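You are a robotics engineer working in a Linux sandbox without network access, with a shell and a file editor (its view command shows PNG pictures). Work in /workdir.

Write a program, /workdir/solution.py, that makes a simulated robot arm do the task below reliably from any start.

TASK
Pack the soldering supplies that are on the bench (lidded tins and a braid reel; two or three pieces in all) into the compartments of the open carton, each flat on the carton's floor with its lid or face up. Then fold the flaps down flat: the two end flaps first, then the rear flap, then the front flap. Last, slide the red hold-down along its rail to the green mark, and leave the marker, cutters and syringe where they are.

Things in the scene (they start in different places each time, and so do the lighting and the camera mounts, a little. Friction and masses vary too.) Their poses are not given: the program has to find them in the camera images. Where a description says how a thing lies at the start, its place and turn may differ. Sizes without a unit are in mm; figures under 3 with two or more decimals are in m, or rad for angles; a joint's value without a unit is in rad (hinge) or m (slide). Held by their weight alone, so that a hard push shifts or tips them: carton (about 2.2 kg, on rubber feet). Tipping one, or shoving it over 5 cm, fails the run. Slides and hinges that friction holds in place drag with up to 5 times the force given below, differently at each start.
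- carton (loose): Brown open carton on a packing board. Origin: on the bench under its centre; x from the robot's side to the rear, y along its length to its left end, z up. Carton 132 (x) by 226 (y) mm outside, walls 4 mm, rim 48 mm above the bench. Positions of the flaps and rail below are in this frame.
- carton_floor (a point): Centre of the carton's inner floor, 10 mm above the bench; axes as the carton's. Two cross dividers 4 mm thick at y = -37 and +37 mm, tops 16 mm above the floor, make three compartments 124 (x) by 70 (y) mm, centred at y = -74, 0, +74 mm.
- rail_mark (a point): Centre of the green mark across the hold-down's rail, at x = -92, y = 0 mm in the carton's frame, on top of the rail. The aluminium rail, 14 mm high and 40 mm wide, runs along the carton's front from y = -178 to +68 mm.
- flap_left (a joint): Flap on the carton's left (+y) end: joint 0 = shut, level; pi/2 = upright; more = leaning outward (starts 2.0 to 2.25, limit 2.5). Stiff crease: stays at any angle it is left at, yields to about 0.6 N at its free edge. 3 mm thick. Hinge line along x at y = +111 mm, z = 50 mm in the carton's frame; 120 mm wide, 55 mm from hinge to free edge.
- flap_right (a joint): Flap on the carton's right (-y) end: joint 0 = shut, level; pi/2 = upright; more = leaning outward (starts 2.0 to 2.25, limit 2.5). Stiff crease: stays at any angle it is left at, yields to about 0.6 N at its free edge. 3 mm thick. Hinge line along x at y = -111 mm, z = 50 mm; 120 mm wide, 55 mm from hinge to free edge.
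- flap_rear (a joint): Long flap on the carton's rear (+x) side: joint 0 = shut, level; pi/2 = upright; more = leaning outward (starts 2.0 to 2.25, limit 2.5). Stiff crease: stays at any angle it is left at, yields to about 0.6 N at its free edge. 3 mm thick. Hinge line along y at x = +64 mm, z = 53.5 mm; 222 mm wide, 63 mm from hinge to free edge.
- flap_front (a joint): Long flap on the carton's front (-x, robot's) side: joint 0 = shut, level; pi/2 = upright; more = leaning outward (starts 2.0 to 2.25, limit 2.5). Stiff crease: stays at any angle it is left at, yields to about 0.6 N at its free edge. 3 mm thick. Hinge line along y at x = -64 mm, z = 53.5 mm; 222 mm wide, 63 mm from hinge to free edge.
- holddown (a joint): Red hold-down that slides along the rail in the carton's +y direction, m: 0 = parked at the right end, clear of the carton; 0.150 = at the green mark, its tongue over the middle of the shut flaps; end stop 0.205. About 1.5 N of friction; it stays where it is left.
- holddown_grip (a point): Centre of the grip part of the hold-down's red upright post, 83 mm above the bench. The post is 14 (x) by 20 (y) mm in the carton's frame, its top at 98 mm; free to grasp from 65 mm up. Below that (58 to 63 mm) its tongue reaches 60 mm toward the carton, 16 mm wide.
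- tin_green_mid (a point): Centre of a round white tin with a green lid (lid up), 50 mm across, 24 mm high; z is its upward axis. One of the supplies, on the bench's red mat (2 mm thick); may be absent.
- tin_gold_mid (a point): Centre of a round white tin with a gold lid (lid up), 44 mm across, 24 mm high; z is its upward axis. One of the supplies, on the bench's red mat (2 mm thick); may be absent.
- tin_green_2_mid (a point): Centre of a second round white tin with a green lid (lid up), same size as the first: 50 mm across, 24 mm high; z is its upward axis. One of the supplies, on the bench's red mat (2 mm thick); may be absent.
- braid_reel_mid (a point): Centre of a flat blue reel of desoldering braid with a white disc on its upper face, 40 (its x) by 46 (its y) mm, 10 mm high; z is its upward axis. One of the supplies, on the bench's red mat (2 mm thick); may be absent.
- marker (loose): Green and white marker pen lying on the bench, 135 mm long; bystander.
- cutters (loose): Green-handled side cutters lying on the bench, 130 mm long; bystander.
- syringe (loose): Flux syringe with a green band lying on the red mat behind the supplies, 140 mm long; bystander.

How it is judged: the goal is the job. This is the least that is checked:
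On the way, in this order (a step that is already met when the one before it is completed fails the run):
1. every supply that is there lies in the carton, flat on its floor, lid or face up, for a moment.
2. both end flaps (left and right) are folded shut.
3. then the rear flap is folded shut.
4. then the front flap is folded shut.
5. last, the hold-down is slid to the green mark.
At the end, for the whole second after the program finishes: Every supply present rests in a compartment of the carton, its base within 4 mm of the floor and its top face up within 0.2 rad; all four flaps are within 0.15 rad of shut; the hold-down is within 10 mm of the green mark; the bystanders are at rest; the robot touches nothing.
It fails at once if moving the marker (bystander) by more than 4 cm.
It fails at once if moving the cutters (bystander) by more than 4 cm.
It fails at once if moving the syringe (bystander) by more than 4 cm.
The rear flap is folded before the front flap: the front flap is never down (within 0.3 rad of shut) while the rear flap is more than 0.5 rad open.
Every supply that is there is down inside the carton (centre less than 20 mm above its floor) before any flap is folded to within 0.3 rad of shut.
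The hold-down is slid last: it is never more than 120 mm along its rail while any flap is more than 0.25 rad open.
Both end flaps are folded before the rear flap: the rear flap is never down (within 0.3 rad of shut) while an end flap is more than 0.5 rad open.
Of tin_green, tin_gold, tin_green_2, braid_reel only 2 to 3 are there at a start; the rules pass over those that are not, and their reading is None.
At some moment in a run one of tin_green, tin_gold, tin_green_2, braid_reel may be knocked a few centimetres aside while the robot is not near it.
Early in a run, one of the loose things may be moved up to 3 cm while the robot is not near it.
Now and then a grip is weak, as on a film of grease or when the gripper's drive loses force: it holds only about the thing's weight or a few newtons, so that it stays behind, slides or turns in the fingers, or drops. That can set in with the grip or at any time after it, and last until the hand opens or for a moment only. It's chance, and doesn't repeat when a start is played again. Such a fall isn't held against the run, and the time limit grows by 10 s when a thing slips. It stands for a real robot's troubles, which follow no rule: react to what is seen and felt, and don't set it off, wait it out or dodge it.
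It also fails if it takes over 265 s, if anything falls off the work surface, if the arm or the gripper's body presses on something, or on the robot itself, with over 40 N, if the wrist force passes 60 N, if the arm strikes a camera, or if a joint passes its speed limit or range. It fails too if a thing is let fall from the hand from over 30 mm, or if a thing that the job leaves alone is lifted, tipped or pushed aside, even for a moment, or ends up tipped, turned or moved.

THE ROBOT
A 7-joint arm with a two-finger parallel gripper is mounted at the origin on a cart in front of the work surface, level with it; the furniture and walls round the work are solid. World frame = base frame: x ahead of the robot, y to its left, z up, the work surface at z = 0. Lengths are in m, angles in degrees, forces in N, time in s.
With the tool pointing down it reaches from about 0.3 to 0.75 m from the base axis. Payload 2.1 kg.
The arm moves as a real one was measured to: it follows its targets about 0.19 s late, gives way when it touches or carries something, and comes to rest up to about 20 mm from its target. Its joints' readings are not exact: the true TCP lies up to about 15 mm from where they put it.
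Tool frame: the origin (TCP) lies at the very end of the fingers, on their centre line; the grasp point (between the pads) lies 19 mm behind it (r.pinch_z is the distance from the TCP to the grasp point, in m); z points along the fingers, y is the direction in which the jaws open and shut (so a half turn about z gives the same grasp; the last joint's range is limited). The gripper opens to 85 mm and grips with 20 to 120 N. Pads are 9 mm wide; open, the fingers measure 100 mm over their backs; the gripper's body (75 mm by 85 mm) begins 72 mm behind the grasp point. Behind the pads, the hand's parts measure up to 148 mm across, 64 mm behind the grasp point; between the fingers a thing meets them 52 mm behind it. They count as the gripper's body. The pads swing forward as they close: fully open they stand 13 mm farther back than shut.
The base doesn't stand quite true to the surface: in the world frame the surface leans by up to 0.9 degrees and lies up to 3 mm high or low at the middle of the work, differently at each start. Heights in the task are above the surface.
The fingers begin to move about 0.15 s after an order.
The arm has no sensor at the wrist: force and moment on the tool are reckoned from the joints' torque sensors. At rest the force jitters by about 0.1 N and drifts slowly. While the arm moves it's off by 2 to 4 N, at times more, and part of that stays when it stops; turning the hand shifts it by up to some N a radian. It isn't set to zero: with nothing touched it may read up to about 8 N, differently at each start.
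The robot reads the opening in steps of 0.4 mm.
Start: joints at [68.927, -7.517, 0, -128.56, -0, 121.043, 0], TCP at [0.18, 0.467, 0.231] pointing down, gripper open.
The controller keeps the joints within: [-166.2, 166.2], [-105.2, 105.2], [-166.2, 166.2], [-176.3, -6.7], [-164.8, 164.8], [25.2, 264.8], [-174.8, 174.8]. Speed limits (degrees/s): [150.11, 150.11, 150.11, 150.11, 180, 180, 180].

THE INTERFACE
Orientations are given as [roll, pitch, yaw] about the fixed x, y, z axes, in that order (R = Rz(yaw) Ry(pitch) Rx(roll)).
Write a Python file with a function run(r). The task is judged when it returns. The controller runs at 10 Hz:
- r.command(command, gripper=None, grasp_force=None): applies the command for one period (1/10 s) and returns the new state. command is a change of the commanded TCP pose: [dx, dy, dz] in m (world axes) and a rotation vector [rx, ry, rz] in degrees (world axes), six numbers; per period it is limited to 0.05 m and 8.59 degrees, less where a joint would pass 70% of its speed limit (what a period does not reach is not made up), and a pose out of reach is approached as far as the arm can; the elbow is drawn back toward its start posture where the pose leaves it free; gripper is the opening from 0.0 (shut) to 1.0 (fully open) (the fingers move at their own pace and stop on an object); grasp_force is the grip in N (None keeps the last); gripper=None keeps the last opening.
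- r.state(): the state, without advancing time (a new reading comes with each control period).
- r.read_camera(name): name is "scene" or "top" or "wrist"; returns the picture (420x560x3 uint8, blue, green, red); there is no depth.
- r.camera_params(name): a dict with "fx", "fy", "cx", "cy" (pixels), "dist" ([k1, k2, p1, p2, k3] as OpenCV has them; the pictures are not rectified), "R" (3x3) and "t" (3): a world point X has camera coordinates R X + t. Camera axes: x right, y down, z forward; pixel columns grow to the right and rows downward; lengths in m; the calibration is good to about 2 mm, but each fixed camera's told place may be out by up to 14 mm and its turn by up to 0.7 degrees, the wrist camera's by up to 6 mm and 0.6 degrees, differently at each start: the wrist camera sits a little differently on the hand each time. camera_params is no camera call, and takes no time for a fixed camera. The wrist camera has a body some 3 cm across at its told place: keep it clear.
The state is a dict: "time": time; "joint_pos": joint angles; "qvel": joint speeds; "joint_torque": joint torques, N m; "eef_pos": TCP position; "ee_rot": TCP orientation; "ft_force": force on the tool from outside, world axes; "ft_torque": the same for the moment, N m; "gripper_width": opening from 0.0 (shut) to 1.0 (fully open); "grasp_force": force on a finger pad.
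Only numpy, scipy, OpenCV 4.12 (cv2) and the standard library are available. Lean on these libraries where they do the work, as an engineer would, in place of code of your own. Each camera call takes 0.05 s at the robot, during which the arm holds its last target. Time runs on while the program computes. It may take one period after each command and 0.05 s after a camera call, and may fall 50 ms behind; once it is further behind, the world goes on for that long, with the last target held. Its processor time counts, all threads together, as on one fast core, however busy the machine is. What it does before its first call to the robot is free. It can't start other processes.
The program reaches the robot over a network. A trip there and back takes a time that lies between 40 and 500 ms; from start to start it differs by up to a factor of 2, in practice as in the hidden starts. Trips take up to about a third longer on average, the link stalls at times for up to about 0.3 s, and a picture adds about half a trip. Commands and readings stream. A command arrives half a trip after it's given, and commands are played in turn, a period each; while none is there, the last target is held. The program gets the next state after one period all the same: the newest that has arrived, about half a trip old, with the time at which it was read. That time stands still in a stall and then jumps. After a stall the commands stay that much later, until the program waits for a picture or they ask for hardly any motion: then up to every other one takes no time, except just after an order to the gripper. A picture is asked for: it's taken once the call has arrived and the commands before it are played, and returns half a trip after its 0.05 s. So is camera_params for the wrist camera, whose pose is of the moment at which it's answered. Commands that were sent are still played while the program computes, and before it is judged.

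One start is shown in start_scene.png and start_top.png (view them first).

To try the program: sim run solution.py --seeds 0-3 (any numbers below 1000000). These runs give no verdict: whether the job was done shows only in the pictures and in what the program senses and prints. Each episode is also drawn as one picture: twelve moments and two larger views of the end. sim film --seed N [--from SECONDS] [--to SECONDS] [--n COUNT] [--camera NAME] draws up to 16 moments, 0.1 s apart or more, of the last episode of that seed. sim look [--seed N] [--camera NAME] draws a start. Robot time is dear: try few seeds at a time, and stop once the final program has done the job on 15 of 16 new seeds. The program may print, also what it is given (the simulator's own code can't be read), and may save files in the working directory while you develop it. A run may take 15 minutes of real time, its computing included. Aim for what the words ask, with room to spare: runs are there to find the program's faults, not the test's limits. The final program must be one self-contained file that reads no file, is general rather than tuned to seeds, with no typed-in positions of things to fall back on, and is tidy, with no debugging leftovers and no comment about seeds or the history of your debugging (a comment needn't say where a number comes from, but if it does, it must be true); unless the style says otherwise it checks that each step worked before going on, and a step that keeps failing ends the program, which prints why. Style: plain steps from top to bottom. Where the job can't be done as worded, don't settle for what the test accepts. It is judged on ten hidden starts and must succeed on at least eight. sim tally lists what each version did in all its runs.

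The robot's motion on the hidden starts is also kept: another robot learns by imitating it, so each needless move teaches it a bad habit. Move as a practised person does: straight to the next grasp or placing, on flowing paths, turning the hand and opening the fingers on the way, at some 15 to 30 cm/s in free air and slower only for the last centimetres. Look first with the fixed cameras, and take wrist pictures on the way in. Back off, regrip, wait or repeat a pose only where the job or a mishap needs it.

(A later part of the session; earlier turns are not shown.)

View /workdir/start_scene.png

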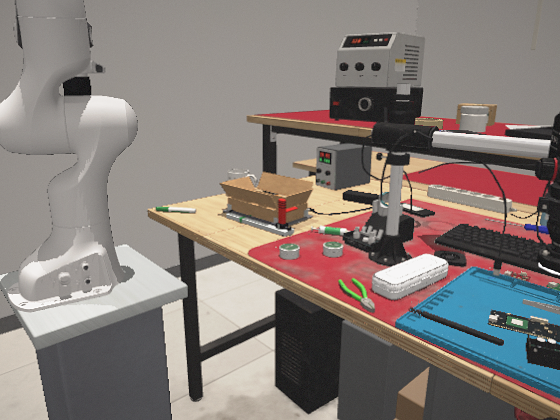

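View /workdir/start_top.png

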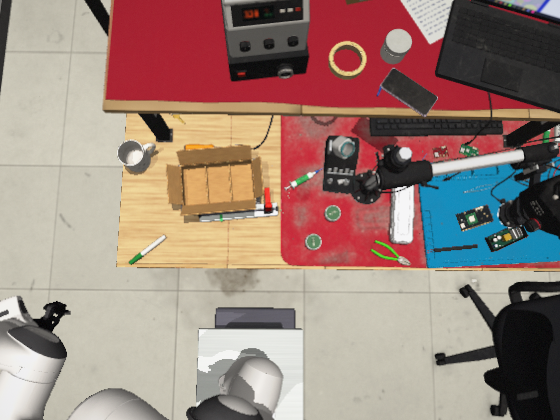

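```bash
cd /workdir; cat > show.py <<'E'
import sys,pickle,numpy as np,cv2
from dv import *
import solution as S
np.set_printoptions(precision=1,suppress=True,linewidth=220)
def load(n): return pickle.load(open(f'd/r_{n}.pkl','rb'))
def view(l):
    K=l['K'];return S.View(l['im'],dict(fx=K[0,0],fy=K[1,1],cx=K[0,2],cy=K[1,2],dist=l['dist']),Ro.from_quat(l['q']),l['o'])
if __name__=='__main__':
    L=load(sys.argv[1])
    if sys.argv[2]=='p':
        ims=[];a,b=(float(x) for x in sys.argv[3:5]) if len(sys.argv)>3 else (1,999)
        for l in L['looks']:
            if a<=l['a']['time']<=b:
                im=l['im'].copy();cv2.putText(im,'%.1f'%l['a']['time'],(5,410),0,.8,(0,255,255),2);ims.append(im)
        cv2.imwrite('m.png',grid(ims,min(len(ims),3 if len(ims)<10 else 4)))
    else:
        for g,c,tr,s in L['steps']:
            if float(sys.argv[3])<=s['time']<=float(sys.argv[4]): print('%.2f'%s['time'],'goal',g[:3]*1000,'tcp',s['eef_pos']*1000,'trim',tr*1000,'F',s['ft_force'],'w %.1f g %.0f'%(s['gripper_width']*85,s['grasp_force']),np.degrees(g[3:]))
E
python3 show.py 0 p; python3 show.py 0 s 3 9; python3 show.py 0 s 16 18.5;  python3 show.py 0 s 32 44; sim film --seed 0 --from 32 --to 44 --n 16
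```

View /workdir/m.png

View /workdir/pics/film_35_0.png

```text
3.04 goal [ 436.1 -183.9  150.3] tcp [390.6 -94.4 164.6] trim [-0.9 -0.5  1.6] F [ 0.4  3.4 -2.6] w 76.1 g 0 [ 0.   6.1 87.5]
3.14 goal [ 445.9 -208.8  147.3] tcp [ 400.7 -119.5  161.6] trim [-0.4 -0.3  1.5] F [-0.2  0.9 -3.4] w 76.1 g 0 [ 0.   6.3 88.3]
3.24 goal [ 454.7 -230.9  144.6] tcp [ 410.8 -143.4  158.6] trim [ 0.1 -0.1  1.3] F [-0.3  1.6 -1.9] w 76.1 g 0 [ 0.   6.5 88.9]
3.34 goal [ 461.9 -249.1  142.4] tcp [ 420.8 -167.   155.8] trim [0.5 0.1 1.1] F [-1.5  2.  -2.4] w 76.1 g 0 [ 0.   6.7 89.4]
3.44 goal [ 467.5 -263.4  140.7] tcp [ 430.6 -190.3  153. ] trim [1.  0.3 0.9] F [-2.5  1.8 -2.4] w 76.1 g 0 [ 0.   6.8 89.8]
3.54 goal [ 470.  -269.8  139.9] tcp [ 439.9 -212.4  150.3] trim [1.4 0.5 0.7] F [-2.3  3.  -2.7] w 76.1 g 0 [ 0.   6.9 90. ]
3.76 goal [ 470.8 -276.9  128.5] tcp [ 453.9 -250.6  144. ] trim [2.3 0.9 0.5] F [-1.2  1.2 -3.7] w 76.1 g 0 [ 0.   6.9 90. ]
3.86 goal [ 471.6 -284.9  111.3] tcp [ 456.9 -257.7  141.2] trim [4.1 1.4 0.8] F [-1.8  1.2 -2.7] w 76.1 g 0 [ 0.   6.9 90. ]
3.96 goal [ 472.3 -291.1   92.3] tcp [ 460.6 -261.6  137.8] trim [5.9 1.1 1.7] F [-2.2  2.1 -2. ] w 76.1 g 0 [ 0.   6.9 90. ]
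4.06 goal [ 472.7 -295.    72.7] tcp [ 463.9 -266.5  131.5] trim [7.2 0.2 2.6] F [-2.   3.1 -1.2] w 76.1 g 0 [ 0.   6.9 90. ]
4.16 goal [ 472.9 -296.9   54.8] tcp [ 466.3 -272.4  120.5] trim [ 8.  -0.8  3.1] F [-1.2  2.5 -1.2] w 76.1 g 0 [ 0.   6.9 90. ]
4.26 goal [ 473.  -297.3   39. ] tcp [ 468.  -278.6  105. ] trim [ 8.4 -1.6  3.4] F [ 0.3  1.3 -1.5] w 76.1 g 0 [ 0.   6.9 90. ]
4.36 goal [ 473.  -297.3   31. ] tcp [ 469.2 -284.3   86.7] trim [ 8.7 -2.3  3.6] F [-1.5  1.1 -3.9] w 76.1 g 0 [ 0.   6.9 90. ]
4.46 goal [ 473.  -297.3   23. ] tcp [ 469.8 -288.5   67.9] trim [ 9.  -2.9  3.7] F [-0.5  1.1 -3.1] w 76.1 g 0 [ 0.   6.9 90. ]
4.56 goal [ 473.  -297.3   15. ] tcp [ 470.1 -291.3   50.8] trim [ 9.3 -3.5  3.7] F [-0.8  1.3 -2.6] w 76.1 g 0 [ 0.   6.9 90. ]
4.66 goal [ 473.  -297.3    7. ] tcp [ 470.4 -292.9   37.3] trim [ 9.7 -4.2  3.7] F [-1.9  1.  -2.7] w 76.1 g 0 [ 0.   6.9 90. ]
4.76 goal [ 473.  -297.3    3. ] tcp [ 471.  -294.    27.5] trim [10.1 -4.9  3.7] F [-1.4  1.1 -2.7] w 76.1 g 0 [ 0.   6.9 90. ]
4.86 goal [ 473.  -297.3    3. ] tcp [ 471.8 -294.8   20.2] trim [10.4 -5.5  3.7] F [-1.6  0.9 -2.6] w 76.1 g 0 [ 0.   6.9 90. ]
4.96 goal [ 473.  -297.3    3. ] tcp [ 472.4 -295.6   14.3] trim [10.6 -6.   3.7] F [-2.   1.7 -3. ] w 76.1 g 0 [ 0.   6.9 90. ]
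5.06 goal [ 473.  -297.3    3. ] tcp [ 473.  -296.3    9.8] trim [10.6 -6.3  3.7] F [-1.6  1.2 -2.9] w 76.1 g 0 [ 0.   6.9 90. ]
5.16 goal [ 473.  -297.3    3. ] tcp [ 473.6 -296.8    7.1] trim [10.3 -6.5  3.7] F [-2.4  1.  -2.8] w 76.1 g 0 [ 0.   6.9 90. ]
5.26 goal [ 473.  -297.3    3. ] tcp [ 474.5 -297.1    6.1] trim [ 9.8 -6.6  2.6] F [-2.3  0.7 -2.2] w 76.1 g 0 [ 0.   6.9 90. ]
5.36 goal [ 473.  -297.3    3. ] tcp [ 475.4 -297.2    6.1] trim [ 9.  -6.7  1.6] F [-2.4  1.1 -2.3] w 75.3 g 0 [ 0.   6.9 90. ]
5.46 goal [ 473.  -297.3    3. ] tcp [ 476.  -297.3    5.9] trim [ 7.9 -6.7  0.6] F [-2.7  0.9 -2.5] w 61.5 g 0 [ 0.   6.9 90. ]
5.56 goal [ 473.  -297.3    3. ] tcp [ 476.2 -297.5    5.7] trim [ 6.8 -6.6 -0.4] F [-7.6  3.7 14.1] w 46.9 g 44 [ 0.   6.9 90. ]
5.66 goal [ 473.  -297.3    8.5] tcp [ 477.  -298.4    6.3] trim [ 5.4 -6.3 -1.5] F [-2.3  1.  -3.2] w 46.9 g 46 [ 0.   6.9 90. ]
5.76 goal [ 473.2 -296.5   19.5] tcp [ 477.  -298.9    5.8] trim [ 3.9 -5.7 -2.5] F [-2.4  2.   2.5] w 46.9 g 47 [ 0.   6.9 90. ]
5.86 goal [ 473.8 -293.8   35.7] tcp [ 477.2 -299.5    5.9] trim [ 2.5 -4.9 -2.5] F [-1.6  2.2  0.4] w 46.9 g 47 [ 0.   6.9 90. ]
5.96 goal [ 475.5 -287.    56.5] tcp [ 476.8 -300.2    6. ] trim [ 1.1 -4.  -2.6] F [-1.8  1.1 -3.7] w 46.9 g 46 [ 0.   6.9 89.9]
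6.06 goal [ 478.9 -273.2   79.4] tcp [ 477.4 -301.8    8.4] trim [-0.3 -2.6 -2.7] F [-2.1  1.5 -5.2] w 46.9 g 46 [ 0.   6.9 89.8]
6.16 goal [ 483.5 -254.4   98.1] tcp [ 480.1 -302.    16.9] trim [-2.  -1.6 -2.9] F [-2.   1.4 -6.2] w 46.9 g 46 [ 0.   6.9 89.7]
6.26 goal [ 489.  -232.2  112.3] tcp [ 483.2 -297.7   32.6] trim [-3.1 -1.2 -2.9] F [-1.4 -0.3 -6.3] w 46.9 g 46 [ 0.   6.9 89.6]
6.36 goal [ 494.9 -208.   122.7] tcp [ 487.3 -287.6   53.9] trim [-3.9 -1.2 -2.8] F [-0.8 -0.  -4.4] w 46.9 g 46 [ 0.   6.9 89.4]
6.46 goal [ 501.1 -182.7  130. ] tcp [ 492.2 -270.    76.4] trim [-4.6 -1.2 -2.7] F [-1.5  0.1 -3.1] w 46.9 g 46 [ 0.   6.9 89.3]
6.56 goal [ 507.5 -157.   134.9] tcp [ 497.3 -246.2   96. ] trim [-5.1 -1.2 -2.4] F [-2.3 -0.3 -3.2] w 46.9 g 46 [ 0.   6.9 89.1]
6.66 goal [ 513.9 -130.9  138. ] tcp [ 502.1 -219.2  110.5] trim [-5.6 -1.2 -2.2] F [-0.9  1.6 -2.6] w 46.9 g 46 [ 0.   6.9 88.9]
6.76 goal [ 520.3 -104.8  139.6] tcp [ 506.7 -191.3  119.9] trim [-6.  -1.2 -1.8] F [-2.4  1.5 -3.2] w 46.9 g 46 [ 0.   6.9 88.8]
6.86 goal [525.7 -82.8 139.9] tcp [ 511.3 -163.7  125.4] trim [-6.2 -1.2 -1.4] F [-2.   1.6 -3.7] w 46.9 g 46 [ 0.   6.9 88.6]
6.96 goal [532.1 -56.6 139.9] tcp [ 516.1 -136.7  128.4] trim [-6.5 -1.2 -1. ] F [-2.3  0.6 -2.5] w 46.9 g 46 [ 0.   6.9 88.5]
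7.06 goal [538.6 -30.3 139.9] tcp [ 520.2 -110.3  129.5] trim [-6.5 -1.2 -0.4] F [-2.2  0.6 -3.2] w 46.9 g 46 [ 0.   6.9 88.3]
7.16 goal [545.   -4.1 139.9] tcp [523.2 -84.6 129.3] trim [-6.4 -1.3  0.2] F [-1.2  1.2 -2.2] w 46.9 g 46 [ 0.   6.9 88.1]
7.26 goal [551.2  21.  139.9] tcp [525.7 -59.2 129.7] trim [-6.1 -1.4  0.9] F [-0.5  1.3 -4.7] w 46.9 g 46 [ 0.   6.9 88. ]
7.36 goal [556.4  42.1 139.9] tcp [528.8 -33.6 132.1] trim [-5.5 -1.5  1.4] F [-1.2 -0.  -3.9] w 46.9 g 46 [ 0.   6.9 87.8]
7.46 goal [560.5  59.  139.9] tcp [532.8  -8.1 135.7] trim [-4.9 -1.7  1.6] F [-0.6 -0.3 -4.3] w 46.9 g 46 [ 0.   6.9 87.7]
7.56 goal [564.7  75.8 139.9] tcp [537.5  16.4 138.5] trim [-4.1 -1.9  1.7] F [-0.   1.9 -2.9] w 46.9 g 46 [ 0.   6.9 87.6]
7.78 goal [564.8  75.4 128.5] tcp [547.7  57.7 139.8] trim [-2.7 -2.2  1.7] F [ 0.4  4.  -3.8] w 46.9 g 46 [ 0.   6.9 87.7]
7.88 goal [564.9  75.1 111.5] tcp [550.5  64.8 138.3] trim [-0.  -2.8  2.1] F [ 0.2  2.1 -3. ] w 46.9 g 46 [ 0.   6.9 87.7]
7.97 goal [565.   74.9  91.5] tcp [553.1  68.6 135.4] trim [ 2.7 -3.4  2.3] F [-0.2  1.2 -2.6] w 46.9 g 46 [ 0.   6.9 87.8]
8.07 goal [565.   74.7  71.5] tcp [553.9  71.4 129.3] trim [ 5.4 -3.   2.9] F [ 0.6  2.6 -1.8] w 46.9 g 46 [ 0.   6.9 87.8]
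8.18 goal [565.   74.7  47.4] tcp [554.1  72.3 118.2] trim [ 7.4 -2.5  3. ] F [-0.3  2.4 -1.5] w 46.9 g 46 [ 0.   6.9 87.8]
8.28 goal [565.   74.7  32.4] tcp [555.8  72.9 101.9] trim [ 8.6 -2.2  3. ] F [-1.3  1.5 -0.8] w 46.9 g 46 [ 0.   6.9 87.8]
8.38 goal [565.   74.7  17.4] tcp [557.6  73.4  81.7] trim [ 9.2 -2.1  3. ] F [-1.6  0.5 -1.4] w 46.9 g 46 [ 0.   6.9 87.8]
8.47 goal [565.   74.7   4.9] tcp [559.2  73.4  60.2] trim [ 9.7 -2.   3. ] F [-0.8  1.  -2. ] w 46.9 g 46 [ 0.   6.9 87.8]
8.57 goal [565.   74.7  -0.6] tcp [560.3  73.1  40.1] trim [10.1 -1.8  3. ] F [-0.9  1.6 -2.9] w 46.9 g 46 [ 0.   6.9 87.8]
8.68 goal [565.   74.7  -4.6] tcp [561.   70.4  26. ] trim [10.7 -1.2  3. ] F [-5.1 -1.7  7.2] w 46.9 g 44 [ 0.   6.9 87.8]
8.78 goal [565.   74.7  31.5] tcp [561.4  67.5  20.5] trim [10.7 -1.2  3. ] F [-4.3 -1.2  7.6] w 46.9 g 46 [ 0.   6.9 87.8]
8.88 goal [565.   74.7  42.5] tcp [563.2  67.1  20.8] trim [11.3  1.4  4.8] F [-3.8 -1.   1. ] w 47.3 g 29 [ 0.   6.8 87.8]
8.97 goal [565.   74.7  59. ] tcp [567.7  69.5  23.9] trim [10.6  2.9  4.8] F [-1.9 -0.  -2.5] w 61.5 g 0 [ 0.   6.7 87.8]
16.14 goal [ 529.9 -191.5  140.1] tcp [ 527.4 -166.8  149.5] trim [-6.   0.3  2.7] F [-2.6  1.3 -2.7] w 71.8 g 0 [  0.    6.9 100.5]
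16.24 goal [ 528.3 -199.2  122.8] tcp [ 526.3 -172.7  149.4] trim [-4.3 -0.   3.3] F [-2.   2.4 -2.1] w 71.8 g 0 [  0.    6.9 101. ]
16.34 goal [ 527.1 -205.5  103.9] tcp [ 525.7 -176.8  148.2] trim [-2.4 -0.6  3.7] F [-2.6  2.5 -1.2] w 71.8 g 0 [  0.    6.9 101.4]
16.44 goal [ 526.2 -210.1   84.4] tcp [ 524.4 -182.3  143.9] trim [-0.7 -1.4  4.2] F [-2.4  2.5 -1.3] w 71.8 g 0 [  0.    6.9 101.8]
16.54 goal [ 525.6 -213.2   64.7] tcp [ 523.  -189.5  133.9] trim [ 0.4 -2.   4.4] F [-1.4  2.4 -1.3] w 71.8 g 0 [  0.    6.9 102. ]
16.64 goal [ 525.3 -214.9   45.6] tcp [ 522.  -197.2  118.1] trim [ 1.1 -2.3  4.5] F [-2.8  2.8 -1.8] w 71.8 g 0 [  0.    6.9 102.1]
16.74 goal [ 525.2 -215.5   25.5] tcp [ 521.4 -204.1   98.7] trim [ 1.5 -2.5  4.5] F [-2.7  2.3 -2.3] w 71.8 g 0 [  0.    6.9 102.1]
16.84 goal [ 525.2 -215.5   21.5] tcp [ 521.2 -209.4   77.8] trim [ 2.  -2.6  4.5] F [-1.5  1.4 -2.2] w 71.8 g 0 [  0.    6.9 102.1]
16.94 goal [ 525.2 -215.5   17.5] tcp [ 520.9 -212.9   57.3] trim [ 2.4 -2.6  4.5] F [-1.3 -0.3 -3.3] w 71.8 g 0 [  0.    6.9 102.1]
17.04 goal [ 525.2 -215.5   13.5] tcp [ 520.  -214.6   39.4] trim [ 2.9 -2.6  4.5] F [-1.9  0.4 -1.5] w 71.8 g 0 [  0.    6.9 102.1]
17.14 goal [ 525.2 -215.5    9.5] tcp [ 519.1 -214.8   26.3] trim [ 3.9 -2.7  4.5] F [-1.9  1.2 -1.8] w 71.8 g 0 [  0.    6.9 102.1]
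17.24 goal [ 525.2 -215.5    5.5] tcp [ 518.7 -214.4   19. ] trim [ 5.6 -3.   4.5] F [-2.4  0.7 -2.3] w 71.8 g 0 [  0.    6.9 102.1]
17.34 goal [ 525.2 -215.5    1.5] tcp [ 519.  -213.9   15.6] trim [ 7.6 -3.5  4.5] F [-2.2  0.4 -2.3] w 71.8 g 0 [  0.    6.9 102.1]
17.44 goal [ 525.2 -215.5   -2.5] tcp [ 519.6 -213.6   13.8] trim [ 9.4 -4.1  4.5] F [-2.5 -0.3 -2.1] w 71.8 g 0 [  0.    6.9 102.1]
17.54 goal [ 525.2 -215.5   -6.5] tcp [ 520.7 -213.7   11.8] trim [10.9 -4.7  4.5] F [-2.9 -0.6 -2.6] w 71.8 g 0 [  0.    6.9 102.1]
17.64 goal [ 525.2 -215.5  -10.5] tcp [ 522.2 -214.     8.9] trim [11.9 -5.2  4.5] F [-3.2 -0.5 -3.7] w 71.8 g 0 [  0.    6.9 102.1]
17.74 goal [ 525.2 -215.5  -14.5] tcp [ 523.9 -214.6    5.2] trim [12.3 -5.5  4.5] F [-4.   0.4 -3.1] w 71.8 g 0 [  0.    6.9 102.1]
17.84 goal [ 525.2 -215.5  -18.5] tcp [ 525.4 -215.2    1. ] trim [12.2 -5.6  4.5] F [-3.6  1.3 -2.8] w 71.8 g 0 [  0.    6.9 102.1]
17.94 goal [ 525.2 -215.5  -22.5] tcp [ 526.4 -215.5   -0.9] trim [11.8 -5.6  4.5] F [-12.8   4.8   8.2] w 71.8 g 5 [  0.    6.9 102.1]
18.04 goal [ 525.2 -215.5    5.9] tcp [ 526.4 -215.5   -0.9] trim [11.3 -5.5  4.5] F [-12.6   4.6   9.6] w 71.8 g 6 [  0.    6.9 102.1]
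18.14 goal [ 525.2 -215.5    5.9] tcp [ 526.5 -215.5   -0.7] trim [10.9 -5.5  4.5] F [-9.9  6.1  7.5] w 71.5 g 6 [  0.    6.9 102.1]
18.24 goal [ 525.2 -215.5    5.9] tcp [ 532.1 -214.6    3.1] trim [ 9.1 -5.7  4.5] F [-3.8  0.6 -4.6] w 57.2 g 0 [  0.    6.9 102.1]
18.34 goal [ 525.2 -215.5    5.9] tcp [ 535.6 -215.6    5.5] trim [ 5.8 -5.7  4.5] F [-3.8  0.2 -2.1] w 43.4 g 48 [  0.    6.9 102.1]
18.44 goal [ 525.2 -215.4   11.4] tcp [ 536.1 -216.9    6.3] trim [ 2.1 -5.2  4.5] F [-3.1 -0.  -4.4] w 43.4 g 46 [  0.    6.9 102.1]
32.04 goal [567.7 272.2 138.3] tcp [571.3 241.6 142.9] trim [-5.3 -1.5  5.9] F [-0.2  2.1 -1.2] w 60.3 g 0 [ 0.   0.  87.7]
32.14 goal [568.4 286.7 134.7] tcp [570.  242.9 143. ] trim [-5.1 -0.7  5. ] F [ 0.4  0.5 -2.2] w 59.9 g 0 [ 0.   0.  87.7]
32.24 goal [569.  299.4 126.9] tcp [567.6 247.6 143. ] trim [-4.4 -0.6  3.9] F [-0.2  0.  -2.2] w 45.7 g 0 [ 0.   0.  87.7]
32.34 goal [569.5 305.8 113.6] tcp [564.5 259.1 143. ] trim [-3.5 -0.6  3.6] F [-0.9  0.7 -1.4] w 31.1 g 0 [ 0.   0.  87.7]
32.44 goal [569.8 305.2  98.7] tcp [561.1 274.6 140.2] trim [-2.5 -0.6  3.4] F [-0.9  1.5 -1.7] w 16.1 g 0 [ 0.   0.  87.7]
32.54 goal [569.5 292.1  87.5] tcp [557.9 288.5 133.2] trim [-1.2 -0.7  3.3] F [-1.3  1.  -1.4] w 1.2 g 0 [ 0.   0.  87.7]
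32.64 goal [568.9 280.5  94.5] tcp [555.7 296.8 122.1] trim [ 0.8 -0.5  3.4] F [-1.4  0.4 -0.4] w 0.0 g 0 [ 0.   0.  87.7]
32.74 goal [568.3 266.5  99.7] tcp [556.  298.3 108.8] trim [2.9 0.2 3.4] F [-1.5  2.7 -0.3] w 0.0 g 0 [ 0.   0.  87.7]
32.84 goal [567.6 251.7 101.1] tcp [558.5 293.2  97.6] trim [4.7 0.4 3. ] F [-3.2  2.4 -1.2] w 0.0 g 0 [ 0.   0.  87.7]
32.94 goal [567.1 236.9  98.8] tcp [561.1 288.3  94.2] trim [6.9 0.3 2.9] F [-8.5  6.5  1.6] w -0.0 g 3 [ 0.   0.  87.7]
33.04 goal [566.7 223.9  91.6] tcp [563.5 284.7  95.9] trim [8.6 0.2 2.4] F [-8.1  8.   1.7] w -0.0 g 3 [ 0.   0.  87.7]
33.14 goal [566.7 215.6  81.9] tcp [566.6 276.   97.9] trim [9.1 0.2 2.4] F [-6.1  8.3  1.9] w -0.0 g 2 [ 0.   0.  87.7]
33.24 goal [567.  214.   75.7] tcp [570.1 260.7  98.2] trim [8.8 0.1 2.8] F [-4.4  5.5  1. ] w -0.0 g 2 [ 0.   0.  87.7]
33.34 goal [567.  214.   71.7] tcp [573.3 243.3  94.2] trim [ 8.2 -0.1  3.3] F [-3.5  5.6  1.9] w -0.0 g 2 [ 0.   0.  87.7]
33.44 goal [567.  214.   67.7] tcp [572.9 231.   87.1] trim [ 7.3 -0.7  4. ] F [-2.1  6.1 -0.7] w -0.0 g 2 [ 0.   0.  87.7]
33.54 goal [567.  214.   63.7] tcp [572.4 225.8  81.3] trim [ 5.9 -2.3  4.9] F [-2.4  5.9 -0.1] w -0.0 g 2 [ 0.   0.  87.7]
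33.64 goal [567.  214.   59.7] tcp [572.3 223.9  78.3] trim [ 4.1 -4.9  5.6] F [-1.7  5.1  0.5] w -0.0 g 2 [ 0.   0.  87.7]
33.74 goal [567.  214.   55.7] tcp [572.2 222.9  76.5] trim [ 2.4 -7.8  5.7] F [-1.5  5.2  0.6] w -0.0 g 2 [ 0.   0.  87.7]
33.84 goal [567.  214.   51.7] tcp [572.1 221.9  74.6] trim [  0.6 -10.5   5.7] F [-0.7  5.4  1.2] w -0.0 g 2 [ 0.   0.  87.7]
33.94 goal [567.  214.   47.7] tcp [571.7 220.9  72.1] trim [ -0.9 -12.8   5.7] F [-0.3  5.4  1.4] w -0.0 g 2 [ 0.   0.  87.7]
34.04 goal [567.  214.   43.7] tcp [571.5 219.8  69.3] trim [ -2.4 -14.7   5.7] F [0.4 5.9 1.5] w -0.0 g 2 [ 0.   0.  87.7]
34.14 goal [567.  214.   41.7] tcp [571.2 218.3  66.1] trim [ -3.8 -16.1   5.7] F [0.4 6.2 1.8] w -0.0 g 2 [ 0.   0.  87.7]
34.24 goal [567.  215.   51.2] tcp [570.4 215.7  62.6] trim [ -4.8 -16.6   5.7] F [0.5 5.5 1.8] w 0.0 g 2 [ 0.   0.  87.7]
34.34 goal [567.  217.1  66. ] tcp [569.1 212.5  59.5] trim [ -5.5 -16.4   5.7] F [1.1 5.  1.7] w 0.0 g 2 [ 0.   0.  87.7]
34.44 goal [567.1 221.5  86.1] tcp [569.2 212.4  59.4] trim [ -6.3 -14.5   5.2] F [-0.   5.3  2.9] w 0.0 g 2 [ 0.   0.  87.7]
34.54 goal [567.2 230.7 110.3] tcp [569.4 212.   59.8] trim [ -7.1 -13.    5. ] F [-0.2  2.2 -1.9] w 0.0 g 0 [ 0.   0.  87.7]
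34.64 goal [567.4 246.4 129.8] tcp [569.1 210.2  62.6] trim [ -7.8 -10.8   4.5] F [ 0.4  1.5 -3.2] w 0.0 g 0 [ 0.   0.  87.7]
34.74 goal [567.7 272.2 138.3] tcp [567.7 210.6  73. ] trim [-7.9 -9.3  4. ] F [-0.2  1.  -3.4] w 0.0 g 0 [ 0.   0.  87.7]
34.84 goal [568.4 286.7 134.7] tcp [566.7 216.   91.7] trim [-7.9 -8.7  3.7] F [-0.9 -0.7 -3.2] w 0.0 g 0 [ 0.   0.  87.7]
34.94 goal [569.  299.4 126.9] tcp [565.9 230.  113.5] trim [-7.8 -8.4  3.5] F [ 0.4 -0.2 -3.2] w 0.0 g 0 [ 0.   0.  87.7]
35.04 goal [569.5 305.8 113.6] tcp [564.2 250.2 130.4] trim [-7.6 -8.3  3.2] F [-0.5  1.6 -1.2] w 0.0 g 0 [ 0.   0.  87.7]
35.14 goal [569.8 305.2  98.7] tcp [561.  270.8 137.7] trim [-7.1 -8.4  2.9] F [ 0.   1.4 -2.3] w 0.0 g 0 [ 0.   0.  87.7]
35.24 goal [569.5 292.1  87.5] tcp [556.8 285.6 135.1] trim [-5.6 -8.5  2.8] F [-1.2  1.6 -0.6] w 0.0 g 0 [ 0.   0.  87.7]
35.34 goal [568.9 280.5  94.5] tcp [552.8 291.9 124.5] trim [-3.  -7.8  3.2] F [-1.5  2.2 -0.7] w 0.0 g 0 [ 0.   0.  87.7]
35.44 goal [568.3 266.5  99.7] tcp [551.9 291.5 110.1] trim [-0.5 -6.2  3. ] F [-2.   1.4 -2.8] w 0.0 g 0 [ 0.   0.  87.7]
35.54 goal [567.6 251.7 101.1] tcp [553.9 286.5  97.9] trim [ 2.  -5.5  2.1] F [-2.   1.2 -2.7] w 0.0 g 0 [ 0.   0.  87.7]
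35.64 goal [567.1 236.9  98.8] tcp [557.7 277.5  92.4] trim [ 4.1 -5.6  2.2] F [-1.   2.2 -3.6] w 0.0 g 0 [ 0.   0.  87.7]
35.74 goal [566.7 223.9  91.6] tcp [563.4 266.3  93. ] trim [ 4.9 -5.5  2.9] F [-2.3  2.2 -2.3] w 0.0 g 0 [ 0.   0.  87.7]
35.84 goal [566.7 215.6  81.9] tcp [569.6 253.3  94.1] trim [ 4.6 -5.4  3.7] F [-3.1  1.9 -1.6] w 0.0 g 0 [ 0.   0.  87.7]
35.94 goal [567.  214.   75.7] tcp [574.3 239.1  93.6] trim [ 3.6 -5.5  4.2] F [-1.8  1.6 -0.5] w 0.0 g 0 [ 0.   0.  87.7]
36.04 goal [567.  214.   71.7] tcp [576.6 225.7  90. ] trim [ 2.2 -5.5  4.4] F [-0.6  1.3  0.8] w 0.0 g 0 [ 0.   0.  87.7]
36.14 goal [567.  214.   67.7] tcp [576.4 215.6  84.1] trim [ 0.5 -5.3  4.1] F [-0.2  1.8 -0.3] w 0.0 g 0 [ 0.   0.  87.7]
36.24 goal [567.  214.   63.7] tcp [574.2 210.2  78.1] trim [-1.2 -4.4  3.6] F [ 0.8  1.6 -1. ] w 0.0 g 0 [ 0.   0.  87.7]
36.34 goal [567.  214.   59.7] tcp [571.3 208.7  73.4] trim [-2.5 -3.   3.2] F [-0.2  2.3 -1.6] w 0.0 g 0 [ 0.   0.  87.7]
36.44 goal [567.  214.   55.7] tcp [569.  207.9  69.7] trim [-3.1 -1.1  3.1] F [-0.8  2.2 -1.5] w 0.0 g 0 [ 0.   0.  87.7]
36.54 goal [567.  214.   51.7] tcp [567.1 207.3  66.5] trim [-3.2  1.1  3.1] F [-0.3  2.  -1.3] w 0.0 g 0 [ 0.   0.  87.7]
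36.64 goal [567.  214.   47.7] tcp [565.3 207.3  63.7] trim [-2.6  3.3  3.1] F [-1.   2.  -1.4] w 0.0 g 0 [ 0.   0.  87.7]
36.74 goal [567.  214.   43.7] tcp [563.8 208.3  60.8] trim [-1.6  5.1  3.1] F [-1.4  1.8 -1.7] w 0.0 g 0 [ 0.   0.  87.7]
36.84 goal [567.  214.   41.7] tcp [563.6 209.   59.3] trim [-0.4  6.8  3.1] F [-2.8 -1.5  5.8] w -0.0 g 3 [ 0.   0.  87.7]
36.94 goal [567.  211.9  64.3] tcp [563.6 209.1  59.3] trim [0.8 8.6 3.1] F [-2.5 -2.   6.2] w -0.0 g 4 [ 0.   0.  87.7]
37.04 goal [567.  206.6  74. ] tcp [563.7 209.1  59.4] trim [ 1.9 10.3  3.1] F [-2.9 -2.1  3.8] w -0.0 g 3 [ 0.   0.  87.7]
37.14 goal [567.  196.5  87. ] tcp [564.1 209.9  60. ] trim [ 2.9 11.3  3.6] F [-1.2  1.  -1.2] w -0.0 g 0 [ 0.   0.  87.7]
37.24 goal [567.  180.  101.4] tcp [565.7 212.5  62. ] trim [ 3.3 11.4  3.7] F [-1.7  0.6 -1.8] w 0.0 g 0 [ 0.   0.  87.7]
37.34 goal [567.  156.5 114.6] tcp [569.2 213.6  66.4] trim [ 2.7 10.9  3.3] F [-1.1  0.8 -2.8] w 0.0 g 0 [ 0.   0.  87.7]
37.44 goal [567.  131.1 123.9] tcp [571.8 210.6  74.8] trim [ 1.7 10.4  2.8] F [-0.6  2.  -3. ] w 0.0 g 0 [ 0.   0.  87.7]
37.54 goal [567.  104.9 130.3] tcp [575.  199.3  87.5] trim [ 0.7 10.2  2.5] F [-0.7  2.7 -2.8] w 0.0 g 0 [ 0.   0.  87.7]
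37.64 goal [567.1  78.2 134.5] tcp [579.7 179.3 102.4] trim [-0.1 10.1  2.4] F [-1.   2.2 -2.6] w 0.0 g 0 [ 0.   0.  87.7]
37.74 goal [567.1  51.3 137. ] tcp [582.9 152.7 115.5] trim [-0.8 10.1  2.4] F [-1.1  1.6 -0.2] w 0.0 g 0 [ 0.   0.  87.7]
37.84 goal [567.1  27.7 138.1] tcp [583.5 123.1 124.9] trim [-1.6 10.1  2.4] F [-0.5  2.3 -1.6] w 0.0 g 0 [ 0.   0.  87.7]
37.94 goal [567.1   7.9 138.3] tcp [582.3  93.8 130.4] trim [-2.3 10.1  2.4] F [-0.9  3.  -2.3] w 0.0 g 0 [ 0.   0.  87.7]
38.04 goal [566.6  -6.7 134.8] tcp [580.2  66.3 133.2] trim [-3.1 10.1  2.5] F [-1.4  3.  -1.5] w 0.0 g 0 [ 0.   0.  87.7]
38.14 goal [566.2 -19.3 126.9] tcp [577.7  41.8 134.2] trim [-3.8 10.1  2.7] F [-0.4  0.7 -2.8] w 0.0 g 0 [ 0.   0.  87.7]
38.24 goal [566.2 -25.7 113.7] tcp [574.8  21.  133.7] trim [-4.4 10.1  3. ] F [ 0.8 -0.5 -1.2] w 0.0 g 0 [ 0.   0.  87.7]
38.34 goal [566.6 -25.5  98.7] tcp [571.2   4.6 131.2] trim [-4.9 10.   3.6] F [ 1.7  1.4 -1.6] w 0.0 g 0 [ 0.   0.  87.7]
38.44 goal [567.1 -18.7  86. ] tcp [566.3  -7.  126.6] trim [-4.9  9.5  4.2] F [ 1.2  0.5 -1.2] w 0.0 g 0 [ 0.   0.  87.7]
38.54 goal [567.4 -12.2  85.1] tcp [562.4 -13.5 119.9] trim [-4.1  8.5  4.7] F [ 0.7  1.3 -1. ] w 0.0 g 0 [ 0.   0.  87.7]
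38.64 goal [567.7  -1.   92.6] tcp [559.8 -15.3 110.3] trim [-2.8  6.8  4.8] F [-0.6  1.8 -2.1] w 0.0 g 0 [ 0.   0.  87.7]
38.74 goal [568.1  12.6  98.9] tcp [558.4 -13.2 100.1] trim [-1.1  5.1  4. ] F [-0.2  1.4 -2.4] w 0.0 g 0 [ 0.   0.  87.7]
38.84 goal [568.6  27.2 101.6] tcp [558.4  -8.1  93.5] trim [1.  4.6 2.6] F [-2.  -9.2  7.7] w -0.0 g 8 [ 0.   0.  87.7]
38.94 goal [569.3  42.1 100.4] tcp [559.1  -7.4  94.4] trim [3.9 4.9 1. ] F [-4.8 -5.8  1.5] w -0.0 g 4 [ 0.   0.  87.7]
39.04 goal [569.9  56.   95. ] tcp [559.5  -3.9  96.4] trim [ 6.5  5.3 -0.4] F [-7.2 -7.9  4.9] w -0.0 g 5 [ 0.   0.  87.7]
39.14 goal [570.6  66.3  85.3] tcp [560.4   4.8 100.4] trim [ 8.1  5.3 -1.2] F [-5.5 -3.7  2. ] w -0.0 g 3 [ 0.   0.  87.7]
39.24 goal [571.2  69.7  76.1] tcp [563.3  22.2 102.5] trim [ 8.6  5.3 -1.3] F [-4.9 -2.3  1.1] w -0.0 g 2 [ 0.   0.  87.7]
39.34 goal [571.2  69.7  72.1] tcp [563.8  43.   99.6] trim [ 9.1  5.2 -1.4] F [-1.5 -1.1 -3.1] w 0.0 g 2 [ 0.   0.  87.7]
39.44 goal [571.2  69.7  68.1] tcp [564.8  57.5  90.7] trim [ 9.7  5.2 -1.4] F [-1.7 -1.7  0.3] w -0.0 g 2 [ 0.   0.  87.7]
39.54 goal [571.2  69.7  64.1] tcp [565.5  65.3  81.1] trim [10.6  5.4 -1.2] F [-2.7  0.6  1. ] w -0.0 g 2 [ 0.   0.  87.7]
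39.64 goal [571.2  69.7  60.1] tcp [565.8  68.8  73.7] trim [11.9  5.5 -1.1] F [-3.1  1.8  1.7] w -0.0 g 2 [ 0.   0.  87.7]
39.74 goal [571.2  69.7  56.1] tcp [566.   70.2  69. ] trim [13.5  5.4 -1.1] F [-3.8  2.1  2.5] w -0.0 g 2 [ 0.   0.  87.7]
39.84 goal [571.2  69.7  52.1] tcp [566.2  70.9  65.9] trim [15.1  5.  -1.1] F [-4.1  2.8  2.9] w -0.0 g 2 [ 0.   0.  87.7]
39.94 goal [571.2  69.7  48.1] tcp [567.   71.3  63.3] trim [16.5  4.5 -1.1] F [-4.   2.9  2.6] w -0.0 g 2 [ 0.   0.  87.7]
40.04 goal [571.2  69.7  44.1] tcp [568.1  71.5  60.2] trim [17.5  4.  -1.1] F [-4.1  3.   2.1] w -0.0 g 2 [ 0.   0.  87.7]
40.14 goal [571.2  69.7  42.1] tcp [569.3  71.6  57.8] trim [18.   3.3 -1.1] F [-11.8   1.2  12.2] w -0.0 g 7 [ 0.   0.  87.7]
40.24 goal [572.   70.1  63.2] tcp [569.3  71.6  57.8] trim [18.   2.7 -1.1] F [-11.6   1.2  11.7] w -0.0 g 7 [-0.   0.  87.7]
40.34 goal [574.1  71.1  74. ] tcp [569.4  71.6  57.9] trim [18.   2.1 -1.2] F [-11.5   1.2   9.2] w -0.0 g 5 [-0.2  0.  87.7]
40.44 goal [578.5  73.   89.8] tcp [571.5  71.8  59.3] trim [18.   1.4 -1.1] F [-2.6  2.8 -1.8] w -0.0 g 0 [-0.7  0.  87.7]
40.54 goal [587.1  76.9 109.6] tcp [578.   72.7  63.1] trim [16.6  0.8 -0.8] F [-1.5  2.6 -2.6] w 0.0 g 0 [-2.2  0.  87.7]
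40.64 goal [603.   84.1 130. ] tcp [586.1  73.8  69.2] trim [14.2  0.3 -0.1] F [-1.8  3.4 -1.7] w 0.0 g 0 [-5.4  0.  87.7]
40.74 goal [624.1  93.6 143.1] tcp [596.2  75.2  78. ] trim [11.4 -0.1  1.1] F [-2.3  2.7 -2.7] w 0.0 g 0 [-10.3   0.   87.7]
40.84 goal [644.1 102.6 148.1] tcp [607.2  77.8  91.8] trim [ 9.2 -0.2  2.4] F [-2.1  2.1 -3.5] w 0.0 g 0 [-15.1   0.   87.7]
40.94 goal [657.1 108.4 148.9] tcp [618.9  81.7 110. ] trim [ 7.8 -0.1  3.5] F [-3.3  1.4 -2. ] w 0.0 g 0 [-18.3   0.   87.7]
41.04 goal [671.9 107.8 146.8] tcp [634.4  88.3 129.2] trim [7.1 0.3 4.3] F [-1.9  1.3 -1.5] w 0.0 g 0 [-20.3   0.   87.7]
41.14 goal [685.  107.3 139.8] tcp [651.3  97.5 143.9] trim [6.8 0.7 4.6] F [-0.5  1.5 -1.2] w 0.0 g 0 [-22.1   0.   87.7]
41.24 goal [691.4 107.  126.6] tcp [664.4 106.  150.9] trim [6.8 0.9 4.4] F [-0.2  1.8 -2.5] w 0.0 g 0 [-22.9   0.   87.7]
41.34 goal [690.9 107.  111.6] tcp [673.5 110.7 151.6] trim [6.6 0.4 3. ] F [-0.4  2.1 -2.3] w 0.0 g 0 [-22.9   0.   87.7]
41.44 goal [678.2 107.5  99.7] tcp [681.6 111.1 146.5] trim [ 5.8 -0.3  1.8] F [-0.6  2.5 -1.3] w 0.0 g 0 [-22.9   0.   87.7]
41.54 goal [666.2 108.  105.8] tcp [687.7 109.2 135.7] trim [ 5.3 -0.6  1.6] F [-0.6  3.1 -1.4] w 0.0 g 0 [-20.8   0.   87.7]
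41.64 goal [652.1 108.6 111. ] tcp [688.8 107.3 120.4] trim [ 5.2 -0.7  1.6] F [-0.3  2.1 -2.7] w 0.0 g 0 [-18.3   0.   87.7]
41.74 goal [637.4 109.2 113.9] tcp [683.4 106.6 105.8] trim [ 4.9 -0.6  1.9] F [-0.   2.4 -3.1] w 0.0 g 0 [-15.5   0.   87.7]
41.84 goal [622.5 109.8 114. ] tcp [676.1 106.5  98.5] trim [ 4.8 -0.4  3.4] F [-0.7  1.5 -3.1] w 0.0 g 0 [-12.6   0.   87.7]
41.94 goal [607.7 110.4 111.4] tcp [670.3 106.5  98.5] trim [5.2 0.  5.4] F [ 2.2  1.1 -2.2] w -0.0 g 0 [-9.3  0.  87.7]
42.04 goal [594.3 110.9 104.9] tcp [659.8 106.7 102.3] trim [5.4 0.3 6.6] F [ 1.   0.2 -3.6] w -0.0 g 0 [-5.4  0.  87.7]
42.14 goal [583.9 111.3  94.2] tcp [644.9 107.7 106.1] trim [5.4 0.5 7.5] F [ 1.3  0.7 -4. ] w -0.0 g 0 [-1.7  0.  87.7]
42.24 goal [579.8 111.4  79.7] tcp [628.1 109.5 107.8] trim [5.3 0.5 8.2] F [ 1.8  0.9 -2.9] w -0.0 g 0 [ 0.   0.  87.7]
42.34 goal [579.8 111.4  75.7] tcp [611.4 110.7 105.3] trim [4.9 0.4 8.8] F [ 0.8  0.3 -1.3] w -0.0 g 0 [ 0.   0.  87.7]
42.44 goal [579.8 111.4  71.7] tcp [597.6 110.9  99.7] trim [4.5 0.4 9.2] F [ 0.9  1.3 -1.3] w -0.0 g 0 [ 0.   0.  87.7]
42.54 goal [579.8 111.4  67.7] tcp [588.7 110.5  93.8] trim [4.3 0.6 9.4] F [ 0.2  1.3 -0.2] w -0.0 g 0 [ 0.   0.  87.7]
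42.64 goal [579.8 111.4  63.7] tcp [584.7 110.4  87.5] trim [3.8 0.8 9.5] F [-0.1  1.6 -0.5] w -0.0 g 0 [ 0.   0.  87.7]
42.74 goal [579.8 111.4  59.7] tcp [582.1 110.5  81.7] trim [3.4 1.  9.5] F [ 0.6  1.5 -1.1] w 0.0 g 0 [ 0.   0.  87.7]
42.84 goal [579.8 111.4  55.7] tcp [580.3 110.5  77.1] trim [3.2 1.3 9.5] F [ 1.1  2.4 -0.1] w -0.0 g 0 [ 0.   0.  87.7]
42.94 goal [579.8 111.4  51.7] tcp [579.1 110.4  73.5] trim [3.4 1.6 9.5] F [ 0.5  1.9 -0.7] w -0.0 g 0 [ 0.   0.  87.7]
43.04 goal [579.8 111.4  47.7] tcp [577.9 110.2  70.4] trim [4.1 2.  9.5] F [ 0.4  2.  -0.6] w -0.0 g 0 [ 0.   0.  87.7]
43.14 goal [579.8 111.4  45.7] tcp [576.6 109.9  67.2] trim [5.1 2.5 9.5] F [ 0.5  1.7 -0.3] w -0.0 g 0 [ 0.   0.  87.7]
43.24 goal [581.  111.4  55.1] tcp [576.1 109.9  63.9] trim [6.3 3.  9.5] F [ 0.2  1.9 -0.2] w -0.0 g 0 [-0.   0.  87.7]
43.34 goal [583.5 111.3  69.9] tcp [576.5 110.   62.1] trim [7.1 3.5 9.6] F [-5.4  0.8  5.1] w -0.0 g 3 [-0.3  0.  87.7]
43.44 goal [588.6 111.1  89.8] tcp [576.7 110.1  62.2] trim [9.5 3.9 8.8] F [-5.5  0.9  3.2] w -0.0 g 2 [-1.1  0.  87.7]
43.54 goal [598.8 110.7 113.7] tcp [579.3 110.7  64.2] trim [10.7  4.1  8.6] F [-1.7  2.1 -2.9] w 0.0 g 0 [-3.2  0.  87.7]
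43.64 goal [615.6 110.  134.6] tcp [587.8 112.4  71.1] trim [10.1  3.9  8.8] F [-1.7  1.7 -2.7] w 0.0 g 0 [-7.2  0.  87.7]
43.74 goal [636.4 109.2 146. ] tcp [599.2 114.7  83.6] trim [8.9 3.5 9.2] F [-2.9  2.5 -2.7] w 0.0 g 0 [-12.7   0.   87.7]
43.84 goal [657.1 108.4 148.9] tcp [612.6 117.4 102.2] trim [8.  3.  9.7] F [-1.1  1.5 -3.7] w 0.0 g 0 [-18.3   0.   87.7]
43.94 goal [671.9 107.8 146.8] tcp [626.5 118.9 123.6] trim [ 7.4  2.4 10.2] F [-0.4  0.8 -3.3] w 0.0 g 0 [-20.3   0.   87.7]
picture: /workdir/pics/part_0_0.png
```

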